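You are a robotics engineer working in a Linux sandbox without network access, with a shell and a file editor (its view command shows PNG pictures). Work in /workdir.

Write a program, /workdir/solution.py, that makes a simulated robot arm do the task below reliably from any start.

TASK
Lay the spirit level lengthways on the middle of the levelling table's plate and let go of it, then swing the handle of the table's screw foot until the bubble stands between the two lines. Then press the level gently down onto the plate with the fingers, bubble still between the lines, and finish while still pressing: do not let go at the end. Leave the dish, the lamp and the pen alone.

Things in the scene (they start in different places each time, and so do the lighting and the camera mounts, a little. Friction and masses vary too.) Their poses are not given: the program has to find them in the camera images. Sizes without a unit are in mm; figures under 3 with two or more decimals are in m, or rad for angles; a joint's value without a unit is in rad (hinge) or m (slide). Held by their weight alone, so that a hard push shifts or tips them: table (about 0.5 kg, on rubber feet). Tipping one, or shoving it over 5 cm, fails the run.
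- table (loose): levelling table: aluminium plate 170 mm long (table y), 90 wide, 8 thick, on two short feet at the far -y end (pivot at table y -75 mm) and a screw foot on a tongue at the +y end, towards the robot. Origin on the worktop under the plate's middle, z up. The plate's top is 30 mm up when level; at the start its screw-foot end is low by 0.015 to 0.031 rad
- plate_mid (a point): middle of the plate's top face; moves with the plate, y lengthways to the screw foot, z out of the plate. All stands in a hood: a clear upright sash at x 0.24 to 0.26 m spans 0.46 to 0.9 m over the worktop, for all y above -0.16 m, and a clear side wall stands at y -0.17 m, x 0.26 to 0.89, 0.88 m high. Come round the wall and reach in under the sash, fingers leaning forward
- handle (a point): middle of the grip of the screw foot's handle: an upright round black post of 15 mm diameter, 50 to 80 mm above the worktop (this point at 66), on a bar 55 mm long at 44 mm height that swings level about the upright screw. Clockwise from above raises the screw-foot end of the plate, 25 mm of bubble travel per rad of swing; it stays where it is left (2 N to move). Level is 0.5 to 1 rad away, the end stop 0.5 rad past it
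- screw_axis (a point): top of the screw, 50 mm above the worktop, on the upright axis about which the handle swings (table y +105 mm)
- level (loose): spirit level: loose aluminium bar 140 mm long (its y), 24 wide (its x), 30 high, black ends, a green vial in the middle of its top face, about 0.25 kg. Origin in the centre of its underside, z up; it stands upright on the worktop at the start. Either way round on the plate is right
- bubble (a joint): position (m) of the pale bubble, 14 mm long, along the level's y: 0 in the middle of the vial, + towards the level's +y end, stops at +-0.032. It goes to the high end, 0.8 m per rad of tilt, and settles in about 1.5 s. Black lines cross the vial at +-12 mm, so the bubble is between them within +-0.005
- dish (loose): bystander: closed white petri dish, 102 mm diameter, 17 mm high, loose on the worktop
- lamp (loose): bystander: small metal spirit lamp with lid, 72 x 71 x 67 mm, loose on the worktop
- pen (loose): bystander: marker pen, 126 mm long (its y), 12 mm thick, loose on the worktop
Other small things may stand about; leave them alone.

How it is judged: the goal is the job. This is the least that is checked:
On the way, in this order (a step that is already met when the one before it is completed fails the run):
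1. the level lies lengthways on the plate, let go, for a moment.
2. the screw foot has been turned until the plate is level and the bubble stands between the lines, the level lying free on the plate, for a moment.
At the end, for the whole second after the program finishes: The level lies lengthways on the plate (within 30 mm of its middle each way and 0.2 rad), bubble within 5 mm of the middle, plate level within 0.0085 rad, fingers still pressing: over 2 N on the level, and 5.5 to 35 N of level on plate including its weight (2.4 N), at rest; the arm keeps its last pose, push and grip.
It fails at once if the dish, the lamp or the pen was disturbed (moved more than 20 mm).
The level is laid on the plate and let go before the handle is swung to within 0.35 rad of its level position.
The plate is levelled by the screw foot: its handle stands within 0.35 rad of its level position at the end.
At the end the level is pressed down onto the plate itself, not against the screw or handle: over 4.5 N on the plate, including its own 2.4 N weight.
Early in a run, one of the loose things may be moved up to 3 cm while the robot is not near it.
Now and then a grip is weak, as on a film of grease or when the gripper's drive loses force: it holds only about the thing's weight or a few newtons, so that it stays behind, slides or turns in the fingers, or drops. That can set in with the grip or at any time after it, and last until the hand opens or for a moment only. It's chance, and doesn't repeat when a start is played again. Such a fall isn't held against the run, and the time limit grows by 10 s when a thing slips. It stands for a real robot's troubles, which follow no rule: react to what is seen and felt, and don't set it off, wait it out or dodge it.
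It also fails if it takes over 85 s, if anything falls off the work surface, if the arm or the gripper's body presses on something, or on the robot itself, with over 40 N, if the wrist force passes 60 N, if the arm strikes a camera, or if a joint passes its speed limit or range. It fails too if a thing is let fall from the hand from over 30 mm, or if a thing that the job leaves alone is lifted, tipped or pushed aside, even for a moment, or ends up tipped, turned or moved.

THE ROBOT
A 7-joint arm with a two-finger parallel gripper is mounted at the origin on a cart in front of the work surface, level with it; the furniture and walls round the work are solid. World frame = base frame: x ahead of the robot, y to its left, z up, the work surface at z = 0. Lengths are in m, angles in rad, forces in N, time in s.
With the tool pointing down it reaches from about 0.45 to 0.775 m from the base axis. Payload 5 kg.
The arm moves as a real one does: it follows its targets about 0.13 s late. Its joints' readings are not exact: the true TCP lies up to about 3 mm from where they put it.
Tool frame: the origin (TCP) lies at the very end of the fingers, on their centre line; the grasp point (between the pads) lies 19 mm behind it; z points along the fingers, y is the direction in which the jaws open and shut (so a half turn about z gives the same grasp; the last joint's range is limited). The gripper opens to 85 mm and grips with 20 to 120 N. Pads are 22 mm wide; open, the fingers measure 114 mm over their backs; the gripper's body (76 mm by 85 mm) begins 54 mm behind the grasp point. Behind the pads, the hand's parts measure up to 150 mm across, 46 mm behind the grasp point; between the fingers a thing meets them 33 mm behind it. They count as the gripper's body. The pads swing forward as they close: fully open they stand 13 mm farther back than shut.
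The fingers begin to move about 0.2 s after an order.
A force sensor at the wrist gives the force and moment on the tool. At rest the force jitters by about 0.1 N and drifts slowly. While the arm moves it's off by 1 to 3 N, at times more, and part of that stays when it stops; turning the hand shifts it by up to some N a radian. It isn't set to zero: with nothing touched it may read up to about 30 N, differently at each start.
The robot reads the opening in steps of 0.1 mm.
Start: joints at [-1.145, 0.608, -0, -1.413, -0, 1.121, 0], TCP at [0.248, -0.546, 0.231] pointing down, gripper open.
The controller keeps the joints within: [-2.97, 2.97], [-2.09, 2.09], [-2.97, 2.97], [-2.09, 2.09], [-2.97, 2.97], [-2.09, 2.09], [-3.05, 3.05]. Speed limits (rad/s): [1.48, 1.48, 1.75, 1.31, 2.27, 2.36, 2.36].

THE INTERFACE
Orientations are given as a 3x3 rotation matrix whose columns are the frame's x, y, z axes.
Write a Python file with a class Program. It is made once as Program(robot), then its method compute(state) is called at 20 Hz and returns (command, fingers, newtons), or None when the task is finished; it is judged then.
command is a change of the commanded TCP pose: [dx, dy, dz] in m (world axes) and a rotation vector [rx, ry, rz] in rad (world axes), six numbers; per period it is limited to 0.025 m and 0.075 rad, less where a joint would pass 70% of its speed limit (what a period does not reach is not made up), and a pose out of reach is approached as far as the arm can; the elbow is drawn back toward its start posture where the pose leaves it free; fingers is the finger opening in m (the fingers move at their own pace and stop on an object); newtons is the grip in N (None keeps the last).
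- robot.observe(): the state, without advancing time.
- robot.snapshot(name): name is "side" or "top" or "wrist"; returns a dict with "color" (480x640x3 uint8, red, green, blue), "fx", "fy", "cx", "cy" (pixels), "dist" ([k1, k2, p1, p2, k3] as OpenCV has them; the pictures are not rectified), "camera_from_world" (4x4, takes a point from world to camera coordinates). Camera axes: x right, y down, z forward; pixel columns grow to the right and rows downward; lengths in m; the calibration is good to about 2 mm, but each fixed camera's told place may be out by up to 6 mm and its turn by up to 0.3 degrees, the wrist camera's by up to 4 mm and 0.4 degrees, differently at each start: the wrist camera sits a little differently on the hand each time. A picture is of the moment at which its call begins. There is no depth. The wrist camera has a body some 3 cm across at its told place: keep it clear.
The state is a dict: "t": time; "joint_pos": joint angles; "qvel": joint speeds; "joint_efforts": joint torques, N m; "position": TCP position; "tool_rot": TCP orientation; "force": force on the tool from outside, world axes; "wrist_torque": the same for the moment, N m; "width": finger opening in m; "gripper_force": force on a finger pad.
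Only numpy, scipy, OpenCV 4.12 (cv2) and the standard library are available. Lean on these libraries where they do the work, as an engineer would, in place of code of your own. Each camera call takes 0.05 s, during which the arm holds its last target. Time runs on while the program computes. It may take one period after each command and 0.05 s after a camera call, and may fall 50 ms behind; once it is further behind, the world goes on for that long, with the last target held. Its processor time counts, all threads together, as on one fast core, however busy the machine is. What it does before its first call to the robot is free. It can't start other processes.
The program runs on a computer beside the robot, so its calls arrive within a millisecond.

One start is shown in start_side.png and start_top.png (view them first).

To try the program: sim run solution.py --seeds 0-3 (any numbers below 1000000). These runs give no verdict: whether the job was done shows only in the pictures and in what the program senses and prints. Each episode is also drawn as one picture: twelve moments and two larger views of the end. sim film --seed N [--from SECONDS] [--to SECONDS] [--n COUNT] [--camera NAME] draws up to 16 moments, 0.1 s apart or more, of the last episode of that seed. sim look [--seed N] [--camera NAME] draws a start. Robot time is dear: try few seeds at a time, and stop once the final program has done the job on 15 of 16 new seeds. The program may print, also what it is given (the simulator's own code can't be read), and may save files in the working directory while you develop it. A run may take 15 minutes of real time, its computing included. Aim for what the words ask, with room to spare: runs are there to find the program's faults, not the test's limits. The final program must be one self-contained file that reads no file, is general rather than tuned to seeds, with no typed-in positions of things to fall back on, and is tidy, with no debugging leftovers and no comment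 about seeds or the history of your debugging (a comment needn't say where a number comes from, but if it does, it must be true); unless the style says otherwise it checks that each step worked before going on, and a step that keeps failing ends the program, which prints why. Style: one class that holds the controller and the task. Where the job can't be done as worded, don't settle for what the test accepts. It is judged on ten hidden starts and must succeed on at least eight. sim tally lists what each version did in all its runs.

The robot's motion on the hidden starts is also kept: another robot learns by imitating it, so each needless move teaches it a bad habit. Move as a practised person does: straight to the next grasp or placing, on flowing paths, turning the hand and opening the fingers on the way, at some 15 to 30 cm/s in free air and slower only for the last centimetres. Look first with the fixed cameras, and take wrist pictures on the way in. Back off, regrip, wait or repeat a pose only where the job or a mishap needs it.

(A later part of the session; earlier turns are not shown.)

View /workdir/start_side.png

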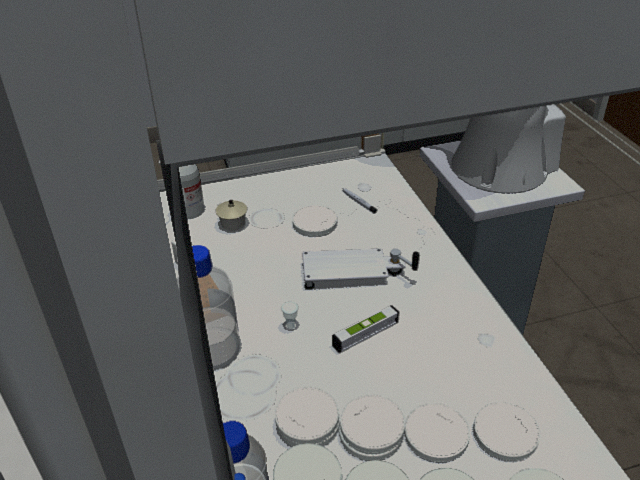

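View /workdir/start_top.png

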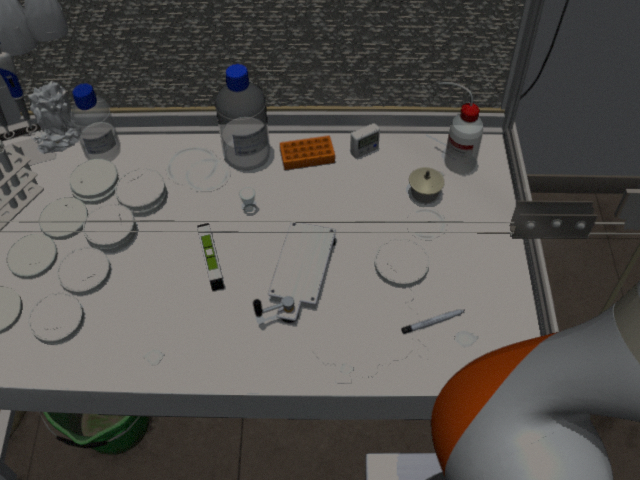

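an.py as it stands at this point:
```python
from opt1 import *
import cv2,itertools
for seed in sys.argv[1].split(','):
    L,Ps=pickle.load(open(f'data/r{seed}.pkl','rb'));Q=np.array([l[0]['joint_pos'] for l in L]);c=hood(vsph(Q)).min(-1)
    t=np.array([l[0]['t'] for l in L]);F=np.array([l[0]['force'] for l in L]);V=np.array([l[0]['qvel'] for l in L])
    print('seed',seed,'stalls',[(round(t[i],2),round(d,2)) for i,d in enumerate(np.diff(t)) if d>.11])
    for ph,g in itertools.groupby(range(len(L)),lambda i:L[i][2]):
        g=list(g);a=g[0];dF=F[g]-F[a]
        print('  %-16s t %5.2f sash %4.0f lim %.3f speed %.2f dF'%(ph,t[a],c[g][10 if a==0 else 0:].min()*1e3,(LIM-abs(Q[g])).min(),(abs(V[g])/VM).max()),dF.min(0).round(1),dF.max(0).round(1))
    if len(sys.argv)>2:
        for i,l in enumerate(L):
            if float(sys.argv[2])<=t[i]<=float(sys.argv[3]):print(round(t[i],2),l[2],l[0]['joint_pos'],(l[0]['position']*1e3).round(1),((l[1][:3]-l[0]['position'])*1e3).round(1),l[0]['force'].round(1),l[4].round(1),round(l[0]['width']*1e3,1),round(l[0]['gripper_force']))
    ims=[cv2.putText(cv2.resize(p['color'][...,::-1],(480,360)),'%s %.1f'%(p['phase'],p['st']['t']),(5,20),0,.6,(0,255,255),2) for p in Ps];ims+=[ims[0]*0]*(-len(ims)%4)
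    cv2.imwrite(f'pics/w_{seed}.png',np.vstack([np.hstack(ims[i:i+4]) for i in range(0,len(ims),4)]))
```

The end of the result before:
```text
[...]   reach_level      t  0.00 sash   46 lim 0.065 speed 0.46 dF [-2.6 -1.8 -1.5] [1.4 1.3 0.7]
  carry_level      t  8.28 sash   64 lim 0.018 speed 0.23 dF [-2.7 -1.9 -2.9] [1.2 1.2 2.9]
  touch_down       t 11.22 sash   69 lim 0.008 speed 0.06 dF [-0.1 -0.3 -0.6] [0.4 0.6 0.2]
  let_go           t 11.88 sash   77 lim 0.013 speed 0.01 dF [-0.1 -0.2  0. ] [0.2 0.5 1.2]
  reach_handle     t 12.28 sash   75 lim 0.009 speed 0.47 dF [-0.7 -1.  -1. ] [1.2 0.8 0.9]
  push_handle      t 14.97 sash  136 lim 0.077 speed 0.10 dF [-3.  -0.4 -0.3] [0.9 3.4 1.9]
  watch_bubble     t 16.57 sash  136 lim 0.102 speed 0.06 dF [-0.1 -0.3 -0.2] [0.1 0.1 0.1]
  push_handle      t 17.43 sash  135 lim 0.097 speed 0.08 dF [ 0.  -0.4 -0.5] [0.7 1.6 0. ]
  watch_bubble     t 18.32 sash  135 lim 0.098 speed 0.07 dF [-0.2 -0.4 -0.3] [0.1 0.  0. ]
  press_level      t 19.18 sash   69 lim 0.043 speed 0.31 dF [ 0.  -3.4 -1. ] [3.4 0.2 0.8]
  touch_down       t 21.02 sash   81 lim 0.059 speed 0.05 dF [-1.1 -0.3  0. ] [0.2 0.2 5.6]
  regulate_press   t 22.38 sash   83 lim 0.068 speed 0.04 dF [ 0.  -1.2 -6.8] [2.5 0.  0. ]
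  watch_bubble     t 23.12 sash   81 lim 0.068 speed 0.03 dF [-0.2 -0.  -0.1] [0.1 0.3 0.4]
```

View /workdir/pics/w_0.png

View /workdir/pics/w_3.png

```bash
cd /workdir; python3 an.py 0 14.6 17.2 | tail -53;  python3 an.py 0 21.5 25 | tail -66; python3 an.py 0 8.2 9.4 | tail -24
```

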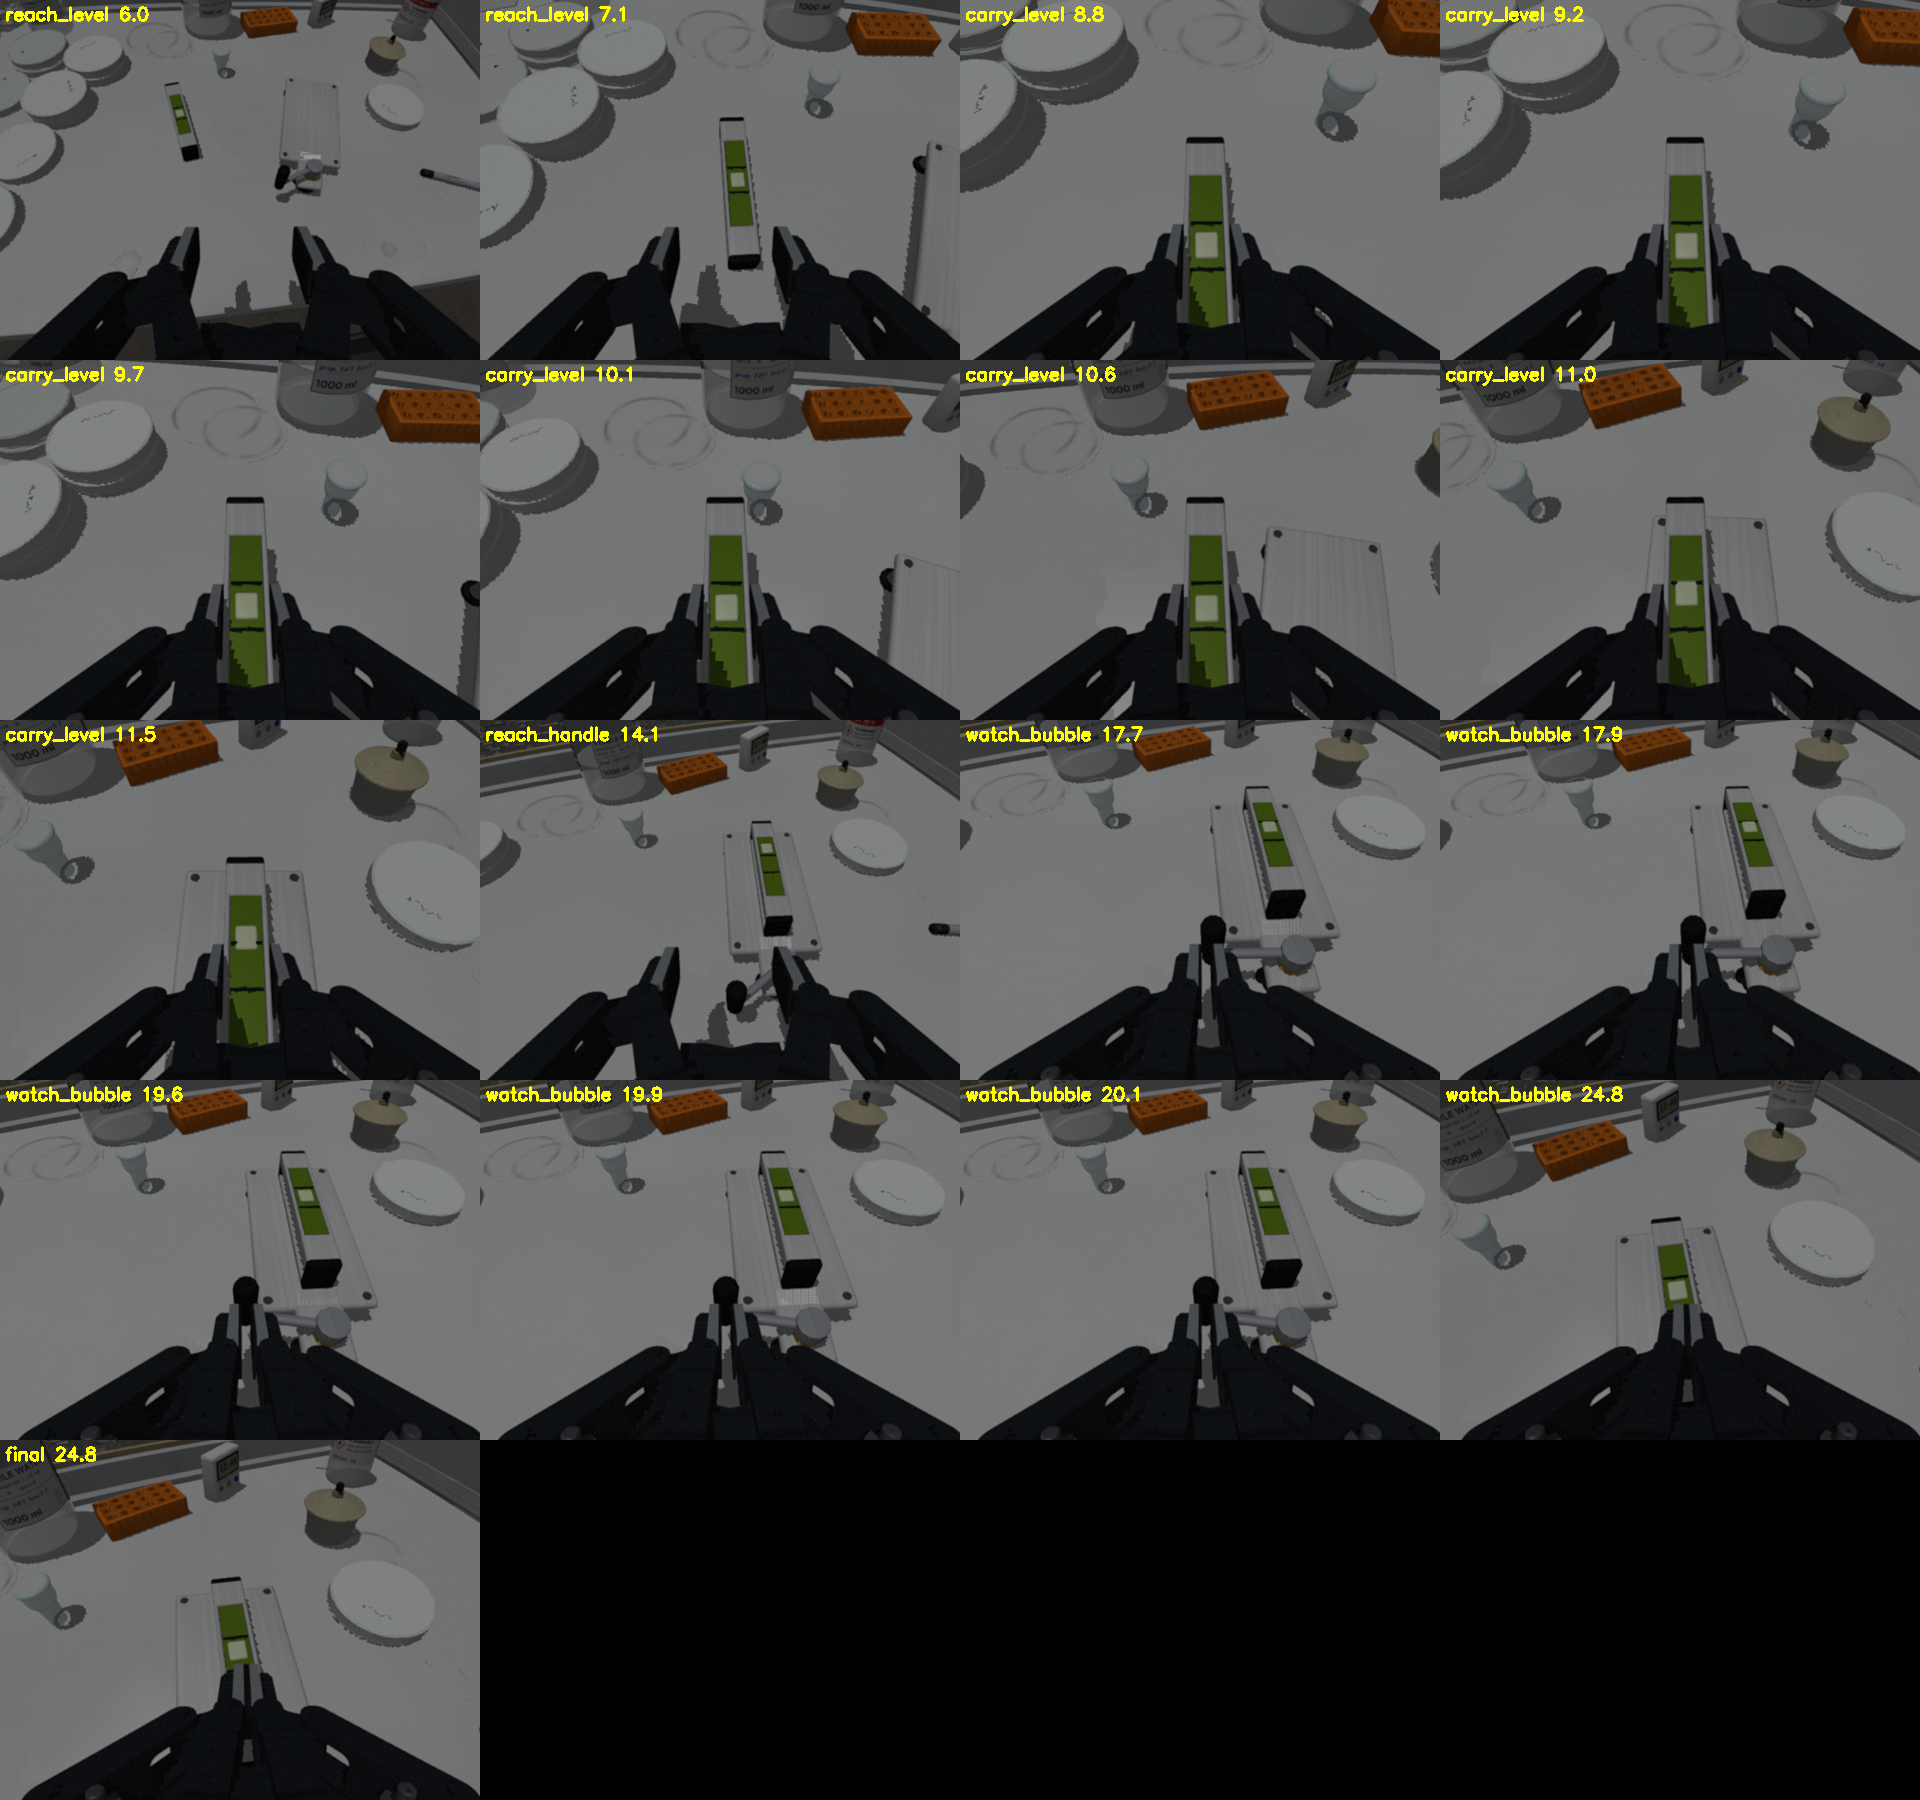

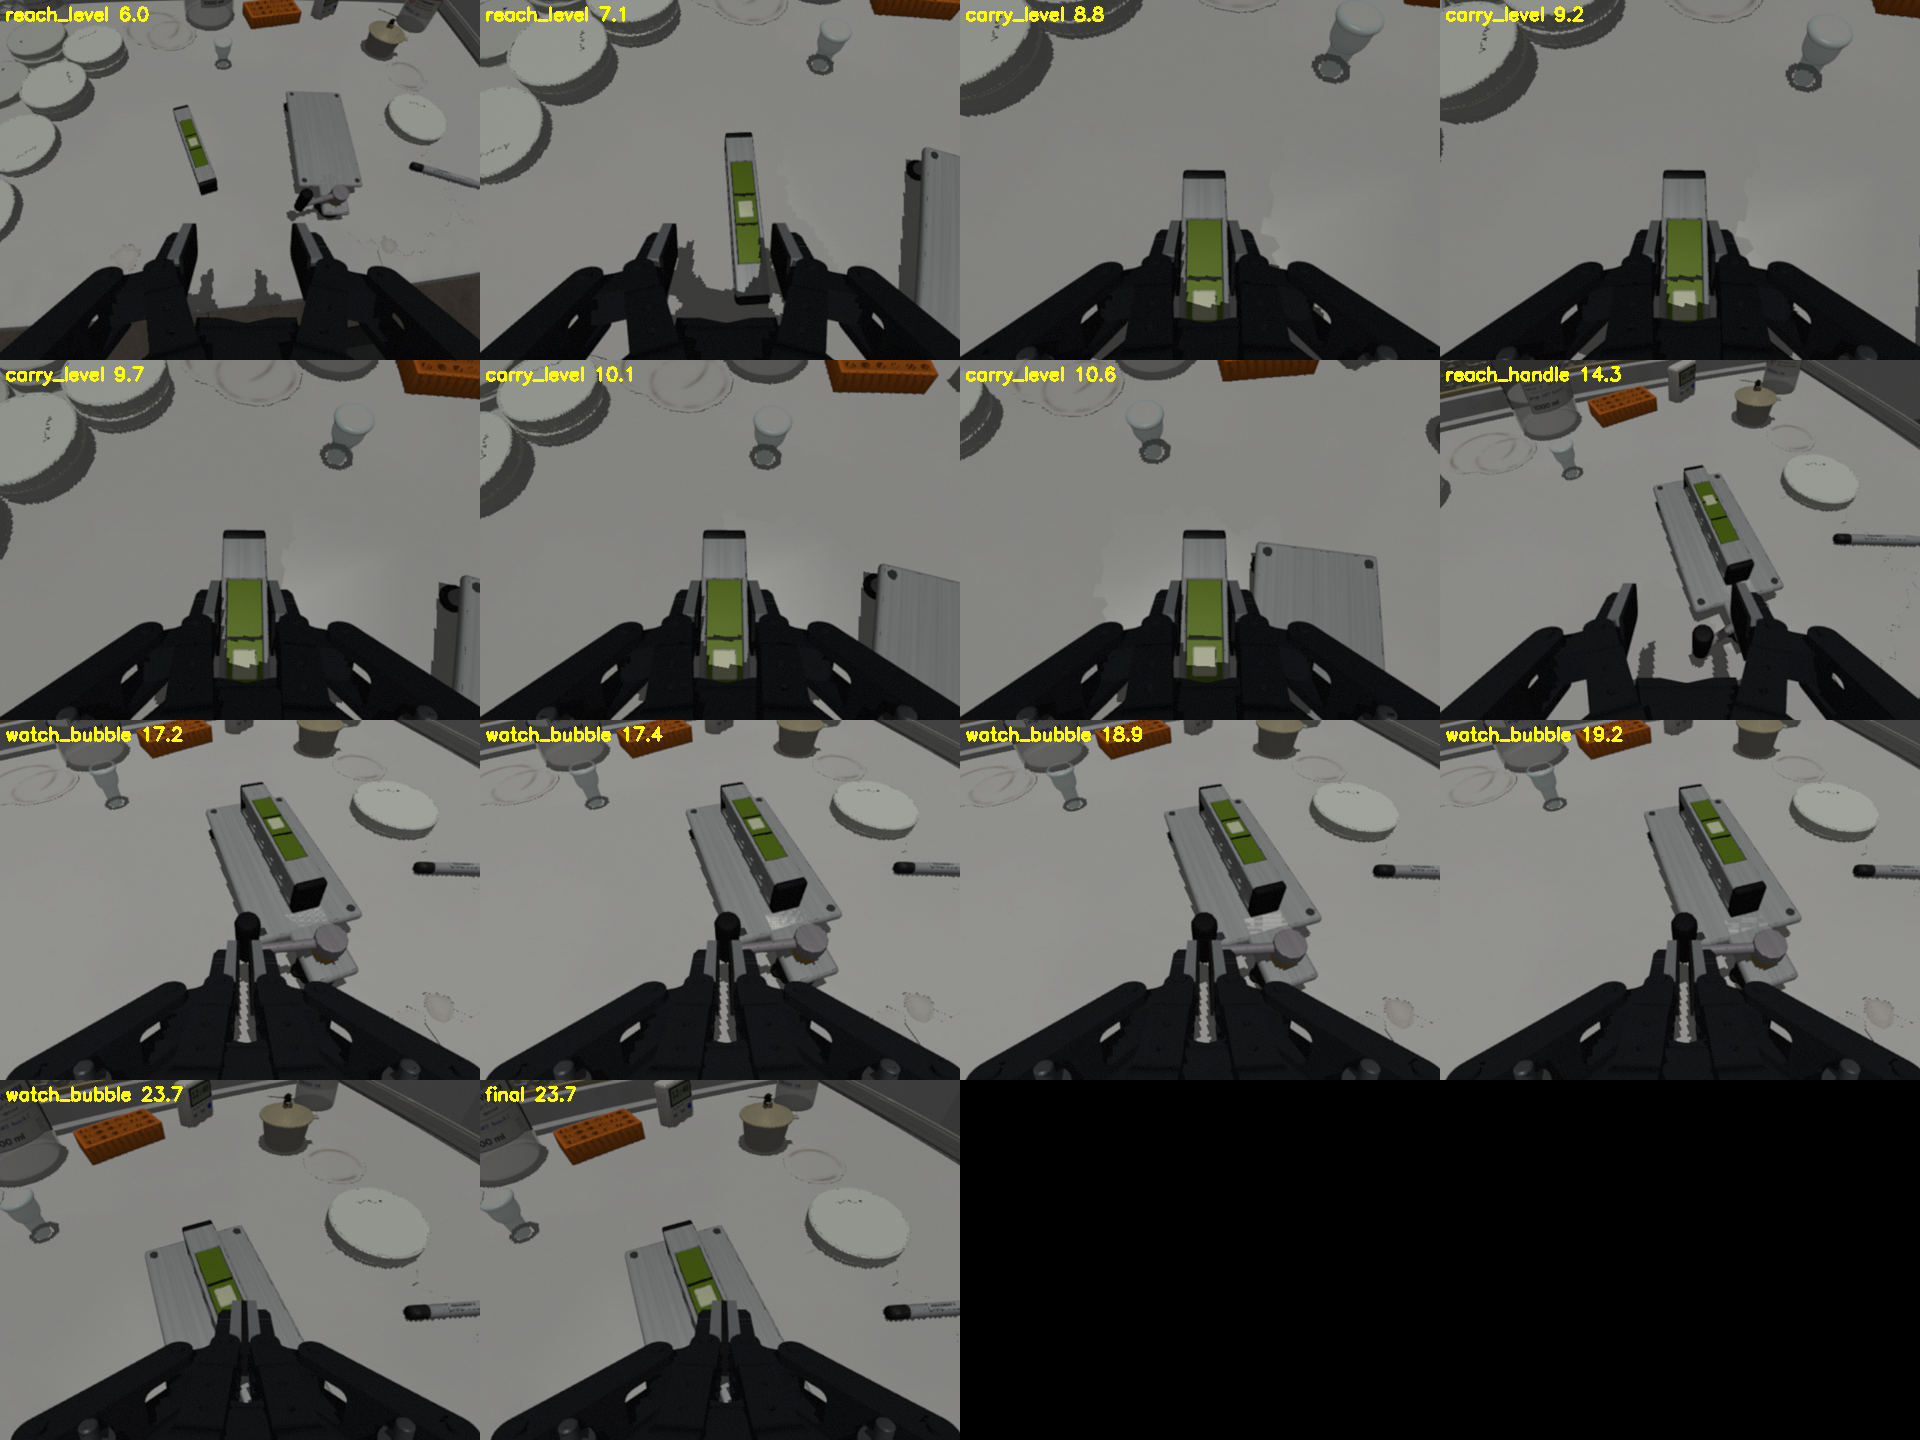

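```text
  watch_bubble     t 24.17 sash   66 lim 0.123 speed 0.02 dF [-0.2 -0.1  0. ] [0.  0.2 0.4]
14.62 reach_handle [-0.92 -1.64  1.82 -2.    1.02  0.62  0.92] [362.5 339.2  78. ] [ -0.8   0.6 -14.2] [ -0.2   3.1 -14.6] [ -0.2   3.1 -14.4] 8.7 0
14.67 reach_handle [-0.92 -1.64  1.83 -2.    1.01  0.61  0.94] [362.1 339.   73.4] [ -0.5   0.8 -11.6] [ -0.2   3.3 -14.5] [ -0.2   3.3 -14.5] 5.1 0
14.72 reach_handle [-0.92 -1.64  1.84 -2.    1.01  0.6   0.95] [361.8 338.9  69.3] [-0.2  0.9 -8.3] [ -0.2   3.  -14.8] [ -0.2   3.  -14.8] 5.0 0
14.77 push_handle [-0.93 -1.63  1.86 -1.99  1.    0.59  0.96] [361.6 338.8  66.1] [ 0.5  0.8 -5.1] [ -0.    3.6 -14.7] [ -0.    3.3 -14.7] 5.0 0
14.82 push_handle [-0.93 -1.63  1.86 -1.99  0.99  0.58  0.97] [361.4 338.8  63.7] [ 1.8  0.4 -2.7] [ -0.4   3.5 -14.9] [ -0.3   3.5 -14.9] 5.0 0
14.87 push_handle [-0.93 -1.62  1.87 -1.99  0.98  0.57  0.98] [361.5 338.7  62.4] [ 3.4 -0.2 -1.4] [ -0.6   3.4 -15. ] [ -0.6   3.4 -15. ] 5.0 0
14.92 push_handle [-0.93 -1.62  1.88 -1.99  0.97  0.57  0.99] [361.9 338.5  61.7] [ 5.  -0.7 -0.7] [ -0.4   3.3 -14.7] [ -0.4   3.3 -14.7] 5.0 0
14.97 push_handle [-0.94 -1.61  1.88 -1.99  0.96  0.56  0.99] [362.9 338.2  61.4] [ 6.4 -1.1 -0.4] [ -0.7   3.5 -14.1] [ -0.7   3.5 -14.4] 5.0 0
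15.02 push_handle [-0.94 -1.6   1.89 -1.99  0.95  0.55  1.  ] [364.3 337.7  61.2] [ 7.2 -1.3 -0.2] [ -0.8   3.3 -14.5] [ -0.8   3.3 -14.5] 5.0 0
15.07 push_handle [-0.95 -1.6   1.89 -1.99  0.95  0.54  1.  ] [366.  337.2  61.2] [ 7.5 -1.1 -0.2] [ -0.5   3.5 -14.1] [ -0.5   3.5 -14.2] 5.0 0
15.12 push_handle [-0.96 -1.6   1.89 -1.99  0.95  0.54  0.99] [368.  336.5  61.1] [ 7.3 -0.7 -0.1] [ -0.3   3.4 -14.2] [ -0.3   3.4 -14.2] 5.0 0
15.17 push_handle [-0.96 -1.59  1.9  -1.99  0.95  0.53  0.99] [370.1 336.   61.1] [ 6.8 -0.1 -0.1] [ -0.5   3.5 -14.2] [ -0.5   3.5 -14.2] 5.0 0
15.22 push_handle [-0.97 -1.59  1.9  -1.99  0.94  0.53  0.99] [372.1 335.5  61.1] [ 6.2  0.5 -0.1] [  0.1   3.3 -14.3] [ -0.2   3.3 -14.3] 5.0 0
15.27 push_handle [-0.97 -1.59  1.9  -1.99  0.94  0.52  0.99] [373.9 335.3  61. ] [ 5.7  1.  -0. ] [  0.1   3.2 -14.4] [  0.1   3.2 -14.4] 5.0 0
15.32 push_handle [-0.98 -1.58  1.91 -1.99  0.93  0.51  1.  ] [375.6 335.1  61.1] [ 5.2  1.5 -0.1] [ -0.1   3.1 -14.3] [ -0.1   3.1 -14.3] 5.0 0
15.37 push_handle [-0.99 -1.57  1.91 -1.99  0.92  0.5   1.  ] [377.1 335.1  61.1] [ 4.9  1.9 -0.1] [ -1.6   3.3 -14.2] [ -0.4   3.3 -14.2] 5.0 1
15.42 push_handle [-0.99 -1.57  1.92 -1.98  0.91  0.5   1.01] [378.4 335.4  61. ] [ 4.9  2.  -0. ] [ -4.3   5.5 -13.2] [ -0.7   3.6 -13.9] 5.0 2
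15.47 push_handle [-1.   -1.56  1.92 -1.98  0.9   0.49  1.01] [379.7 335.7  61.1] [ 5.   1.9 -0.1] [ -3.7   5.  -13.3] [ -1.    3.9 -13.6] 5.0 2
15.52 push_handle [-1.   -1.56  1.92 -1.98  0.89  0.49  1.02] [381.  336.1  61.1] [ 5.1  1.9 -0.1] [ -4.2   5.1 -12.9] [ -1.3   4.2 -13.3] 5.0 2
15.57 push_handle [-1.01 -1.55  1.92 -1.98  0.88  0.48  1.02] [382.3 336.4  61.1] [ 5.2  1.9 -0.1] [ -3.6   5.2 -13. ] [ -1.6   4.5 -13. ] 5.0 2
15.62 push_handle [-1.01 -1.55  1.93 -1.98  0.87  0.48  1.03] [383.6 336.8  61.1] [ 5.4  1.8 -0.1] [ -3.2   5.2 -12.7] [ -1.9   4.8 -12.7] 5.0 2
15.67 push_handle [-1.02 -1.55  1.93 -1.97  0.86  0.47  1.03] [385.  337.1  61.1] [ 5.5  1.8 -0.1] [ -3.4   5.3 -13.3] [ -2.2   5.1 -13. ] 5.0 2
15.72 push_handle [-1.02 -1.54  1.93 -1.97  0.86  0.47  1.03] [386.4 337.5  61. ] [ 5.6  1.6 -0. ] [ -3.5   5.5 -12.7] [ -2.5   5.4 -12.7] 5.0 2
15.77 push_handle [-1.03 -1.54  1.93 -1.97  0.86  0.47  1.04] [387.9 337.8  61. ] [ 5.7  1.5 -0. ] [ -3.6   5.4 -13. ] [ -2.8   5.4 -13. ] 5.0 2
15.82 push_handle [-1.03 -1.54  1.94 -1.97  0.85  0.46  1.04] [389.4 338.1  61. ] [ 5.8  1.4 -0. ] [ -3.7   5.4 -13. ] [ -3.1   5.4 -13. ] 5.0 2
15.87 push_handle [-1.04 -1.54  1.94 -1.96  0.84  0.46  1.04] [390.9 338.3  61. ] [ 5.9  1.3 -0. ] [ -3.6   5.9 -13.2] [ -3.4   5.7 -13.2] 5.0 2
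15.92 push_handle [-1.04 -1.53  1.94 -1.96  0.84  0.46  1.04] [392.5 338.5  61.1] [ 5.9  1.2 -0.1] [ -3.4   5.8 -13.4] [ -3.4   5.8 -13.4] 5.0 2
15.97 push_handle [-1.05 -1.53  1.94 -1.96  0.84  0.45  1.04] [394.  338.7  61.1] [ 5.9  1.  -0.1] [ -3.4   6.  -13.3] [ -3.4   6.  -13.3] 5.0 2
16.02 push_handle [-1.05 -1.53  1.94 -1.96  0.83  0.45  1.04] [395.6 338.9  61.1] [ 5.9  0.8 -0.1] [ -3.7   5.8 -13.1] [ -3.7   5.8 -13.1] 5.0 2
16.07 push_handle [-1.06 -1.52  1.94 -1.96  0.83  0.45  1.05] [397.2 339.   61.1] [ 5.8  0.7 -0.1] [ -3.2   5.7 -13.2] [ -3.4   5.7 -13.2] 5.0 2
16.12 push_handle [-1.06 -1.52  1.95 -1.95  0.82  0.44  1.05] [398.8 339.   61.1] [ 5.7  0.6 -0.1] [ -3.2   6.  -13.1] [ -3.2   6.  -13.1] 5.0 2
16.17 push_handle [-1.07 -1.52  1.95 -1.95  0.81  0.44  1.05] [400.3 339.   61.1] [ 5.7  0.5 -0.1] [ -3.3   6.  -13.1] [ -3.3   6.  -13.1] 5.0 2
16.22 push_handle [-1.07 -1.51  1.95 -1.95  0.8   0.43  1.06] [401.9 339.   61.1] [ 5.5  0.3 -0.1] [ -3.2   6.  -13.1] [ -3.2   6.  -13.1] 5.0 2
16.27 push_handle [-1.08 -1.51  1.96 -1.95  0.8   0.43  1.06] [403.4 339.   61.1] [ 5.4  0.2 -0.1] [ -3.1   5.8 -13.1] [ -3.1   5.8 -13.1] 5.0 2
16.32 push_handle [-1.08 -1.51  1.96 -1.95  0.79  0.42  1.07] [404.8 338.8  61.1] [ 5.2  0.1 -0.1] [ -3.2   6.3 -13.2] [ -3.2   6.1 -13.2] 5.0 2
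16.37 push_handle [-1.09 -1.5   1.96 -1.95  0.78  0.42  1.07] [406.3 338.8  61.1] [ 5.1  0.  -0.1] [ -3.1   5.9 -13.1] [ -3.1   5.9 -13.1] 5.0 2
16.42 push_handle [-1.09 -1.5   1.96 -1.95  0.78  0.42  1.07] [407.7 338.6  61.1] [ 4.8 -0.1 -0.1] [ -3.1   6.  -13.2] [ -3.1   6.  -13.2] 5.0 2
16.47 push_handle [-1.1  -1.5   1.96 -1.95  0.78  0.41  1.07] [409.  338.4  61.1] [ 4.6 -0.1 -0.1] [ -3.    6.3 -13.3] [ -3.    6.3 -13.3] 5.0 2
16.52 push_handle [-1.1  -1.5   1.97 -1.94  0.77  0.41  1.07] [410.3 338.3  61.1] [ 4.4 -0.2 -0.1] [ -2.8   6.7 -13.1] [ -2.8   6.6 -13.1] 5.0 2
16.57 push_handle [-1.11 -1.5   1.97 -1.94  0.77  0.41  1.07] [411.5 338.   61.1] [ 4.2 -0.2 -0.1] [ -2.6   6.6 -13.3] [ -2.6   6.6 -13.3] 5.0 2
16.62 push_handle [-1.11 -1.49  1.97 -1.94  0.77  0.4   1.07] [412.6 337.8  61.1] [ 3.9 -0.2 -0.1] [ -2.6   6.4 -13.5] [ -2.6   6.4 -13.5] 5.0 2
16.67 push_handle [-1.11 -1.49  1.97 -1.94  0.76  0.4   1.07] [413.7 337.6  61.1] [ 3.7 -0.3 -0.1] [ -2.6   6.7 -13.2] [ -2.6   6.7 -13.2] 5.0 2
16.72 push_handle [-1.12 -1.49  1.97 -1.94  0.76  0.4   1.07] [414.7 337.3  61.1] [ 3.5 -0.2 -0.1] [ -2.6   7.  -13.5] [ -2.6   7.  -13.5] 5.0 2
16.77 push_handle [-1.12 -1.49  1.97 -1.94  0.75  0.39  1.08] [415.7 337.1  61.1] [ 3.2 -0.2 -0.1] [ -2.7   6.4 -13.6] [ -2.7   6.7 -13.6] 5.0 2
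16.82 push_handle [-1.12 -1.48  1.98 -1.94  0.75  0.39  1.08] [416.5 336.8  61.1] [ 3.  -0.2 -0.1] [ -2.3   6.6 -13.6] [ -2.4   6.6 -13.6] 5.0 2
16.87 push_handle [-1.13 -1.48  1.98 -1.94  0.74  0.39  1.08] [417.4 336.6  61.1] [ 2.7 -0.1 -0.1] [ -2.2   6.6 -13.6] [ -2.2   6.6 -13.6] 5.0 2
16.92 push_handle [-1.13 -1.48  1.98 -1.94  0.74  0.39  1.09] [418.1 336.4  61.1] [ 2.3 -0.  -0.1] [ -2.2   6.3 -13.7] [ -2.2   6.3 -13.7] 5.0 2
16.97 push_handle [-1.13 -1.48  1.98 -1.94  0.73  0.38  1.09] [418.7 336.1  61.1] [ 1.9  0.1 -0.1] [ -2.3   6.2 -13.7] [ -2.3   6.2 -13.7] 5.0 2
17.02 push_handle [-1.13 -1.47  1.98 -1.94  0.73  0.38  1.09] [419.3 336.   61.1] [ 1.4  0.2 -0.1] [ -2.1   6.6 -13.6] [ -2.1   6.5 -13.6] 5.0 1
17.07 watch_bubble [-1.14 -1.47  1.99 -1.94  0.72  0.38  1.1 ] [419.7 335.9  61.1] [ 1.   0.4 -0.1] [ -2.1   6.5 -13.7] [ -2.1   6.5 -13.7] 5.0 1
17.12 watch_bubble [-1.14 -1.47  1.99 -1.94  0.71  0.38  1.1 ] [420.  335.8  61.1] [ 0.7  0.4 -0.1] [ -2.    6.7 -13.6] [ -2.1   6.5 -13.7] 5.0 1
17.17 watch_bubble [-1.14 -1.47  1.99 -1.94  0.71  0.37  1.11] [420.2 335.7  61.1] [ 0.6  0.5 -0.1] [ -2.2   6.5 -13.7] [ -2.1   6.5 -13.7] 5.0 1
21.52 press_level [-1.31 -1.27  2.03 -2.    0.35  0.26  1.27] [468.4 278.5 105.6] [ 17.5 -16.7  -8.1] [  0.2   3.  -13.7] [  0.2   3.6 -13.7] 0.0 0
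21.57 press_level [-1.33 -1.27  2.03 -2.    0.35  0.25  1.27] [474.  272.8 103.9] [ 15.  -14.1  -9.9] [  1.    3.7 -14. ] [  0.5   3.7 -14. ] 0.0 0
21.62 press_level [-1.35 -1.27  2.04 -1.99  0.34  0.24  1.28] [478.9 267.8 101.5] [ 12.3 -11.3 -11.4] [  0.9   3.4 -13.8] [  0.8   3.4 -13.8] 0.0 0
21.67 press_level [-1.37 -1.28  2.04 -1.99  0.34  0.24  1.28] [483.1 263.6  98.6] [  9.8  -8.7 -12.3] [  1.    3.4 -14.1] [  1.    3.4 -14.1] 0.0 0
21.72 press_level [-1.38 -1.28  2.05 -1.99  0.34  0.23  1.28] [486.5 260.1  95.3] [  7.5  -6.4 -12.6] [  1.1   3.  -13.9] [  1.1   3.1 -13.9] 0.0 0
21.77 press_level [-1.39 -1.29  2.06 -1.99  0.34  0.22  1.28] [489.1 257.4  91.8] [  5.5  -4.3 -12.1] [  1.2   3.7 -13.7] [  1.2   3.4 -13.7] 0.0 0
21.82 press_level [-1.4  -1.29  2.06 -1.98  0.34  0.22  1.29] [491.1 255.4  88.2] [  3.9  -2.6 -11. ] [  1.5   3.4 -14.3] [  1.5   3.4 -14. ] 0.0 0
21.87 press_level [-1.41 -1.3   2.07 -1.98  0.34  0.21  1.29] [492.5 253.9  84.7] [ 2.6 -1.3 -9.2] [  1.1   3.2 -13.9] [  1.2   3.2 -13.9] 0.0 0
21.92 press_level [-1.41 -1.31  2.07 -1.98  0.34  0.21  1.3 ] [493.5 252.9  81.6] [ 1.6 -0.3 -6.7] [  0.7   3.5 -14. ] [  0.9   3.5 -14. ] 0.0 0
21.97 touch_down [-1.41 -1.31  2.08 -1.98  0.34  0.2   1.3 ] [494.1 252.3  79. ] [ 1.   0.3 -4.4] [  0.4   3.6 -14.7] [  0.5   3.6 -14.4] 0.0 0
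22.02 touch_down [-1.42 -1.31  2.08 -1.98  0.34  0.2   1.3 ] [494.4 252.   77.1] [ 0.7  0.6 -2.9] [  0.6   3.6 -14.9] [  0.5   3.6 -14.5] 0.0 0
22.07 touch_down [-1.42 -1.32  2.08 -1.97  0.34  0.2   1.31] [494.5 251.8  75.9] [ 0.6  0.8 -2.1] [  0.7   3.5 -14.2] [  0.6   3.6 -14.4] 0.0 0
22.12 touch_down [-1.42 -1.32  2.08 -1.97  0.33  0.2   1.31] [494.6 251.7  75.2] [ 0.5  0.8 -1.7] [  0.6   3.4 -14.4] [  0.6   3.5 -14.4] 0.0 0
22.17 touch_down [-1.42 -1.32  2.09 -1.97  0.33  0.2   1.32] [494.7 251.7  74.6] [ 0.4  0.9 -1.5] [  0.3   3.6 -14.3] [  0.5   3.5 -14.4] 0.0 0
22.22 touch_down [-1.42 -1.32  2.09 -1.97  0.33  0.2   1.32] [494.7 251.7  74.2] [ 0.4  0.9 -1.4] [  0.5   3.5 -14.2] [  0.5   3.5 -14.3] 0.0 0
22.27 touch_down [-1.42 -1.32  2.09 -1.97  0.33  0.2   1.32] [494.7 251.7  73.8] [ 0.4  0.9 -1.3] [  0.4   3.7 -14. ] [  0.5   3.6 -14.2] 0.0 0
22.32 touch_down [-1.42 -1.32  2.09 -1.97  0.32  0.2   1.33] [494.7 251.7  73.4] [ 0.4  0.9 -1.3] [  0.5   3.8 -14.1] [  0.5   3.6 -14.2] 0.0 0
22.37 touch_down [-1.42 -1.32  2.09 -1.97  0.32  0.2   1.33] [494.7 251.7  73. ] [ 0.4  0.9 -1.3] [  0.5   4.  -14.1] [  0.5   3.7 -14.2] 0.0 0
22.42 touch_down [-1.42 -1.32  2.09 -1.97  0.32  0.2   1.33] [494.7 251.7  72.7] [ 0.4  0.9 -1.3] [  0.4   3.6 -14.2] [  0.4   3.7 -14.2] 0.0 0
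22.47 touch_down [-1.42 -1.32  2.09 -1.97  0.32  0.2   1.33] [494.7 251.7  72.3] [ 0.4  0.9 -1.3] [  0.3   3.7 -14.3] [  0.4   3.7 -14.2] 0.0 0
22.52 touch_down [-1.42 -1.32  2.09 -1.97  0.31  0.2   1.34] [494.7 251.7  72. ] [ 0.4  0.9 -1.3] [  0.4   3.9 -14.1] [  0.4   3.8 -14.2] 0.0 0
22.57 touch_down [-1.42 -1.32  2.09 -1.97  0.31  0.19  1.34] [494.7 251.7  71.6] [ 0.4  0.9 -1.3] [  0.6   3.5 -14.1] [  0.5   3.7 -14.2] 0.0 0
22.62 touch_down [-1.42 -1.32  2.09 -1.97  0.31  0.19  1.34] [494.7 251.7  71.3] [ 0.4  0.9 -1.3] [  0.3   3.5 -14.1] [  0.4   3.6 -14.1] 0.0 0
22.67 touch_down [-1.42 -1.32  2.09 -1.97  0.3   0.19  1.35] [494.7 251.7  70.9] [ 0.4  0.9 -1.3] [  0.3   3.4 -14.2] [  0.4   3.6 -14.1] 0.0 0
22.72 touch_down [-1.42 -1.32  2.1  -1.97  0.3   0.19  1.35] [494.7 251.7  70.6] [ 0.4  0.9 -1.3] [  0.5   3.5 -14.2] [  0.4   3.5 -14.1] 0.0 0
22.77 touch_down [-1.42 -1.32  2.1  -1.97  0.3   0.19  1.36] [494.7 251.7  70.2] [ 0.4  0.9 -1.3] [  0.4   3.5 -14. ] [  0.4   3.5 -14.1] 0.0 0
22.82 touch_down [-1.42 -1.32  2.1  -1.97  0.29  0.19  1.36] [494.7 251.7  69.9] [ 0.4  0.9 -1.3] [  0.7   3.9 -14.5] [  0.5   3.6 -14.2] 0.0 0
22.87 touch_down [-1.43 -1.32  2.1  -1.97  0.29  0.19  1.36] [494.7 251.7  69.5] [ 0.4  0.9 -1.3] [  0.8   3.9 -14.2] [  0.6   3.7 -14.2] 0.0 0
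22.92 touch_down [-1.43 -1.32  2.1  -1.97  0.29  0.19  1.37] [494.7 251.7  69.2] [ 0.4  0.9 -1.3] [  0.5   3.7 -14.1] [  0.5   3.7 -14.2] 0.0 0
22.97 touch_down [-1.43 -1.32  2.1  -1.97  0.28  0.19  1.37] [494.7 251.7  68.8] [ 0.4  0.9 -1.3] [  0.2   3.4 -14.2] [  0.4   3.6 -14.2] 0.0 0
23.02 touch_down [-1.43 -1.32  2.1  -1.97  0.28  0.19  1.38] [494.7 251.7  68.5] [ 0.4  0.9 -1.3] [  0.3   3.6 -14. ] [  0.4   3.6 -14.1] 0.0 0
23.07 touch_down [-1.43 -1.32  2.1  -1.97  0.27  0.19  1.38] [494.7 251.7  68.1] [ 0.4  0.9 -1.3] [  0.2   3.4 -14. ] [  0.3   3.6 -14.1] 0.0 0
23.12 touch_down [-1.43 -1.32  2.1  -1.97  0.27  0.19  1.38] [494.7 251.7  67.8] [ 0.4  0.9 -1.3] [  0.5   3.5 -14.1] [  0.4   3.6 -14.1] 0.0 0
23.17 touch_down [-1.43 -1.32  2.1  -1.97  0.27  0.19  1.38] [494.7 251.7  67.4] [ 0.4  0.9 -1.3] [  0.4   3.6 -14.2] [  0.4   3.6 -14.1] 0.0 0
23.22 touch_down [-1.43 -1.32  2.1  -1.97  0.27  0.19  1.39] [494.7 251.7  67.1] [ 0.4  0.9 -1.3] [  0.3   3.7 -14.2] [  0.4   3.6 -14.1] 0.0 0
23.27 touch_down [-1.43 -1.32  2.11 -1.97  0.26  0.19  1.39] [494.7 251.7  66.7] [ 0.4  0.9 -1.3] [  0.    3.6 -12.2] [  0.4   3.6 -14.1] 0.0 1
23.32 touch_down [-1.43 -1.32  2.11 -1.97  0.26  0.19  1.39] [494.8 251.7  66.5] [0.3 0.9 0. ] [-1.2  3.8 -6.8] [  0.4   3.6 -14.1] -0.0 4
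23.37 regulate_press [-1.43 -1.32  2.11 -1.97  0.26  0.19  1.4 ] [494.9 251.7  66.3] [0.2 0.9 0.2] [-1.8  3.9 -2.5] [  0.4   3.6 -14.1] -0.0 6
23.42 regulate_press [-1.43 -1.32  2.11 -1.97  0.26  0.19  1.4 ] [494.9 251.7  66.4] [0.2 0.9 0.1] [-1.5  3.9 -4.9] [  0.4   3.6 -14.1] -0.0 5
23.47 regulate_press [-1.43 -1.32  2.11 -1.97  0.25  0.19  1.4 ] [494.9 251.7  66.6] [ 0.2  0.9 -0. ] [-0.1  3.4 -8.5] [  0.4   3.6 -14.1] -0.0 3
23.52 regulate_press [-1.43 -1.32  2.11 -1.97  0.25  0.19  1.41] [494.8 251.7  66.7] [ 0.3  0.9 -0.2] [  0.7   3.6 -10.2] [  0.4   3.6 -14.1] -0.0 2
23.57 regulate_press [-1.43 -1.32  2.11 -1.97  0.24  0.19  1.41] [494.8 251.7  66.7] [ 0.3  0.9 -0.3] [  1.3   3.4 -11. ] [  0.4   3.6 -14.1] -0.0 2
23.62 regulate_press [-1.43 -1.32  2.11 -1.97  0.24  0.19  1.41] [494.8 251.7  66.7] [ 0.3  0.9 -0.3] [  1.2   3.4 -11.1] [  0.4   3.6 -14.1] -0.0 2
23.67 regulate_press [-1.43 -1.32  2.11 -1.97  0.24  0.19  1.41] [494.8 251.7  66.7] [ 0.3  0.9 -0.3] [  1.2   3.4 -11. ] [  0.4   3.6 -14.1] -0.0 2
23.72 regulate_press [-1.43 -1.32  2.11 -1.97  0.24  0.19  1.42] [494.8 251.7  66.7] [ 0.3  0.9 -0.4] [  1.1   3.5 -10.3] [  0.4   3.6 -14.1] -0.0 2
23.77 regulate_press [-1.43 -1.32  2.11 -1.97  0.24  0.19  1.42] [494.8 251.7  66.6] [ 0.3  0.9 -0.4] [ 1.   3.4 -9.8] [  0.4   3.6 -14.1] -0.0 2
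23.82 regulate_press [-1.43 -1.32  2.11 -1.97  0.24  0.19  1.42] [494.8 251.7  66.6] [ 0.3  0.9 -0.4] [ 0.7  3.4 -9.3] [  0.4   3.6 -14.1] -0.0 2
23.87 regulate_press [-1.43 -1.32  2.11 -1.97  0.24  0.19  1.42] [494.8 251.7  66.6] [ 0.3  0.9 -0.4] [ 0.4  3.6 -8.7] [  0.4   3.6 -14.1] -0.0 3
23.92 regulate_press [-1.43 -1.32  2.11 -1.97  0.24  0.19  1.42] [494.9 251.7  66.6] [ 0.2  0.9 -0.4] [ 0.3  3.4 -8.1] [  0.4   3.6 -14.1] -0.0 3
23.97 regulate_press [-1.43 -1.32  2.11 -1.97  0.23  0.19  1.42] [494.9 251.7  66.5] [ 0.2  0.9 -0.4] [ 0.1  3.6 -7.7] [  0.4   3.6 -14.1] -0.0 3
24.02 regulate_press [-1.43 -1.32  2.11 -1.97  0.23  0.19  1.42] [494.9 251.7  66.5] [ 0.2  0.9 -0.4] [-0.1  3.7 -7.5] [  0.4   3.6 -14.1] -0.0 3
24.07 regulate_press [-1.43 -1.32  2.11 -1.97  0.23  0.19  1.42] [494.9 251.7  66.5] [ 0.2  0.9 -0.4] [-0.2  3.6 -7. ] [  0.4   3.6 -14.1] -0.0 4
24.12 regulate_press [-1.43 -1.32  2.11 -1.97  0.23  0.19  1.42] [494.9 251.7  66.5] [ 0.2  0.9 -0.4] [-0.2  3.7 -6.7] [  0.4   3.6 -14.1] -0.0 4
24.17 watch_bubble [-1.43 -1.32  2.11 -1.97  0.23  0.19  1.43] [494.9 251.7  66.5] [ 0.2  0.9 -0.4] [-0.4  3.6 -6.6] [  0.4   3.6 -14.1] -0.0 4
24.22 watch_bubble [-1.43 -1.32  2.11 -1.97  0.23  0.19  1.43] [494.9 251.7  66.5] [ 0.2  0.9 -0.4] [-0.3  3.7 -6.2] [  0.4   3.6 -14.1] -0.0 4
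24.27 watch_bubble [-1.43 -1.32  2.11 -1.97  0.22  0.19  1.43] [494.9 251.7  66.5] [ 0.2  0.9 -0.3] [-0.5  3.7 -6.3] [  0.4   3.6 -14.1] -0.0 4
24.32 watch_bubble [-1.43 -1.32  2.11 -1.97  0.22  0.19  1.43] [494.9 251.7  66.5] [ 0.2  0.9 -0.3] [-0.5  3.7 -6.3] [  0.4   3.6 -14.1] -0.0 4
24.37 watch_bubble [-1.43 -1.32  2.11 -1.97  0.22  0.19  1.43] [494.9 251.7  66.5] [ 0.2  0.9 -0.4] [-0.5  3.8 -6.2] [  0.4   3.6 -14.1] -0.0 4
24.42 watch_bubble [-1.43 -1.32  2.11 -1.97  0.22  0.19  1.43] [494.9 251.7  66.5] [ 0.2  0.9 -0.3] [-0.5  3.6 -6.2] [  0.4   3.6 -14.1] -0.0 4
24.47 watch_bubble [-1.43 -1.32  2.11 -1.97  0.22  0.19  1.43] [494.9 251.7  66.5] [ 0.2  0.9 -0.3] [-0.4  3.6 -6.2] [  0.4   3.6 -14.1] -0.0 4
24.52 watch_bubble [-1.43 -1.32  2.11 -1.97  0.22  0.19  1.43] [494.9 251.7  66.5] [ 0.2  0.9 -0.4] [-0.5  3.6 -6.1] [  0.4   3.6 -14.1] -0.0 4
24.57 watch_bubble [-1.43 -1.32  2.11 -1.97  0.22  0.19  1.43] [494.9 251.7  66.5] [ 0.2  0.9 -0.4] [-0.5  3.6 -6.3] [  0.4   3.6 -14.1] -0.0 4
24.62 watch_bubble [-1.43 -1.32  2.11 -1.97  0.22  0.19  1.43] [494.9 251.7  66.5] [ 0.2  0.9 -0.3] [-0.5  3.8 -6.3] [  0.4   3.6 -14.1] -0.0 4
24.67 watch_bubble [-1.43 -1.32  2.11 -1.97  0.22  0.19  1.43] [494.9 251.7  66.5] [ 0.2  0.9 -0.4] [-0.5  3.6 -6.3] [  0.4   3.6 -14.1] -0.0 4
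24.72 watch_bubble [-1.43 -1.32  2.11 -1.97  0.22  0.19  1.43] [494.9 251.7  66.5] [ 0.2  0.9 -0.3] [-0.5  3.6 -6.3] [  0.4   3.6 -14.1] -0.0 4
24.77 watch_bubble [-1.43 -1.32  2.11 -1.97  0.22  0.19  1.43] [494.9 251.7  66.5] [ 0.2  0.9 -0.3] [-0.5  3.5 -6.2] [  0.4   3.6 -14.1] -0.0 4
  regulate_press   t 23.37 sash   66 lim 0.123 speed 0.03 dF [ 0.  -0.6 -8.6] [3.1 0.  0. ]
  watch_bubble     t 24.17 sash   66 lim 0.123 speed 0.02 dF [-0.2 -0.1  0. ] [0.  0.2 0.4]
8.22 reach_level [-1.41 -1.74  1.75 -1.68  1.99  0.63 -0.31] [539.6 458.8  16.6] [-0.7 -0.3 -2.6] [ -3.2   1.9 -13.9] [ -3.2   1.9 -13.9] 52.0 0
8.27 carry_level [-1.41 -1.74  1.76 -1.68  1.99  0.62 -0.32] [539.7 458.8  15.1] [-0.9 -0.2 -1.1] [ -2.9   1.9 -14.1] [ -2.9   1.9 -14.1] 52.0 0
8.32 carry_level [-1.41 -1.73  1.77 -1.68  1.99  0.62 -0.32] [539.8 458.7  14.2] [-1.  -0.2 -0.2] [ -3.    1.8 -14. ] [ -2.9   1.9 -14.1] 52.0 0
8.37 carry_level [-1.41 -1.73  1.77 -1.68  1.99  0.61 -0.33] [539.8 458.7  13.6] [-1.  -0.2  0.4] [ -3.    1.6 -14. ] [ -2.9   1.9 -14.1] 52.0 0
8.42 carry_level [-1.42 -1.73  1.78 -1.68  1.99  0.61 -0.33] [539.8 458.8  13.3] [-1.  -0.2  0.7] [ -3.    1.9 -13.7] [ -2.9   1.9 -14.1] 52.0 0
8.47 carry_level [-1.42 -1.72  1.78 -1.68  1.99  0.6  -0.33] [539.9 458.8  13.2] [-1.  -0.2  0.8] [ -3.2   1.8 -13.6] [ -2.9   1.9 -14.1] 52.0 0
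8.52 carry_level [-1.42 -1.72  1.79 -1.68  1.99  0.6  -0.34] [539.9 458.8  13.2] [-1.1 -0.2  0.8] [ -3.    1.8 -13.9] [ -2.9   1.9 -14.1] 46.1 0
8.57 carry_level [-1.42 -1.71  1.79 -1.68  1.99  0.59 -0.34] [539.9 458.8  13.1] [-1.  -0.2  0.9] [ -2.8   1.9 -13.7] [ -2.9   1.9 -14.1] 38.7 0
8.62 carry_level [-1.42 -1.71  1.79 -1.68  1.99  0.59 -0.34] [539.9 458.8  13.2] [-1.1 -0.3  0.8] [ -3.    1.6 -13.6] [ -2.9   1.9 -14.1] 31.2 0
8.67 carry_level [-1.42 -1.7   1.8  -1.68  1.98  0.58 -0.35] [539.8 458.8  13.1] [-1.  -0.3  0.9] [ -4.3  -5.8 -11.6] [ -2.9   1.9 -14.1] 23.8 9
8.72 carry_level [-1.42 -1.7   1.8  -1.68  1.98  0.58 -0.35] [539.9 458.8  13.2] [-1.1 -0.3  0.8] [ -2.6   2.1 -11.7] [ -2.9   1.9 -14.1] 23.2 43
8.77 carry_level [-1.42 -1.7   1.8  -1.68  1.98  0.58 -0.35] [539.9 458.8  13.2] [-1.1 -0.3  1.2] [ -2.4   2.2 -12.3] [ -2.9   1.9 -14.1] 23.2 43
8.87 carry_level [-1.42 -1.69  1.81 -1.68  1.98  0.57 -0.36] [539.9 458.8  13.2] [-1.  -0.3  2.5] [ -2.5   2.1 -12.7] [ -2.6   2.1 -13.8] 23.2 43
8.92 carry_level [-1.42 -1.69  1.81 -1.68  1.98  0.57 -0.36] [539.8 458.8  13.3] [-1.  -0.4  4.4] [ -2.8   1.8 -15.5] [ -2.8   1.8 -14.1] 23.2 43
8.97 carry_level [-1.42 -1.69  1.81 -1.68  1.98  0.57 -0.36] [539.7 458.8  13.6] [-0.8 -0.6  6.6] [ -3.3   1.6 -16.6] [ -3.1   1.6 -14.4] 23.2 43
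9.02 carry_level [-1.42 -1.68  1.82 -1.68  1.98  0.56 -0.36] [539.6 458.7  14.6] [-0.7 -0.9  8.6] [ -3.1   1.8 -16.6] [ -3.1   1.8 -14.7] 23.2 43
9.07 carry_level [-1.43 -1.67  1.82 -1.68  1.97  0.56 -0.37] [539.6 458.6  16.2] [-0.6 -1.2 10.3] [ -3.3   1.6 -16.8] [ -3.3   1.6 -15. ] 23.2 43
9.12 carry_level [-1.43 -1.67  1.82 -1.68  1.97  0.56 -0.37] [539.7 458.4  18.5] [-0.5 -1.7 11.7] [ -3.2   1.7 -16.6] [ -3.2   1.7 -15.3] 23.2 43
9.17 carry_level [-1.43 -1.66  1.82 -1.69  1.96  0.56 -0.37] [539.8 458.1  21.3] [-0.3 -2.4 12.7] [ -2.8   1.9 -16.7] [ -2.9   1.9 -15.6] 23.2 43
9.22 carry_level [-1.43 -1.65  1.82 -1.69  1.96  0.56 -0.37] [539.9 457.7  24.4] [-0.2 -3.1 13.3] [ -3.2   1.5 -16.7] [ -3.2   1.6 -15.9] 23.2 43
9.32 carry_level [-1.43 -1.64  1.82 -1.7   1.94  0.56 -0.37] [540.2 456.6  30.5] [-0.2 -3.5 11. ] [ -2.8   2.  -16.2] [ -2.9   1.9 -16.2] 23.2 43
9.37 carry_level [-1.43 -1.63  1.82 -1.7   1.94  0.56 -0.37] [540.3 456.   32.9] [ 0.1 -4.6 12.1] [ -2.8   2.2 -17.1] [ -2.8   2.2 -16.5] 23.2 43
```

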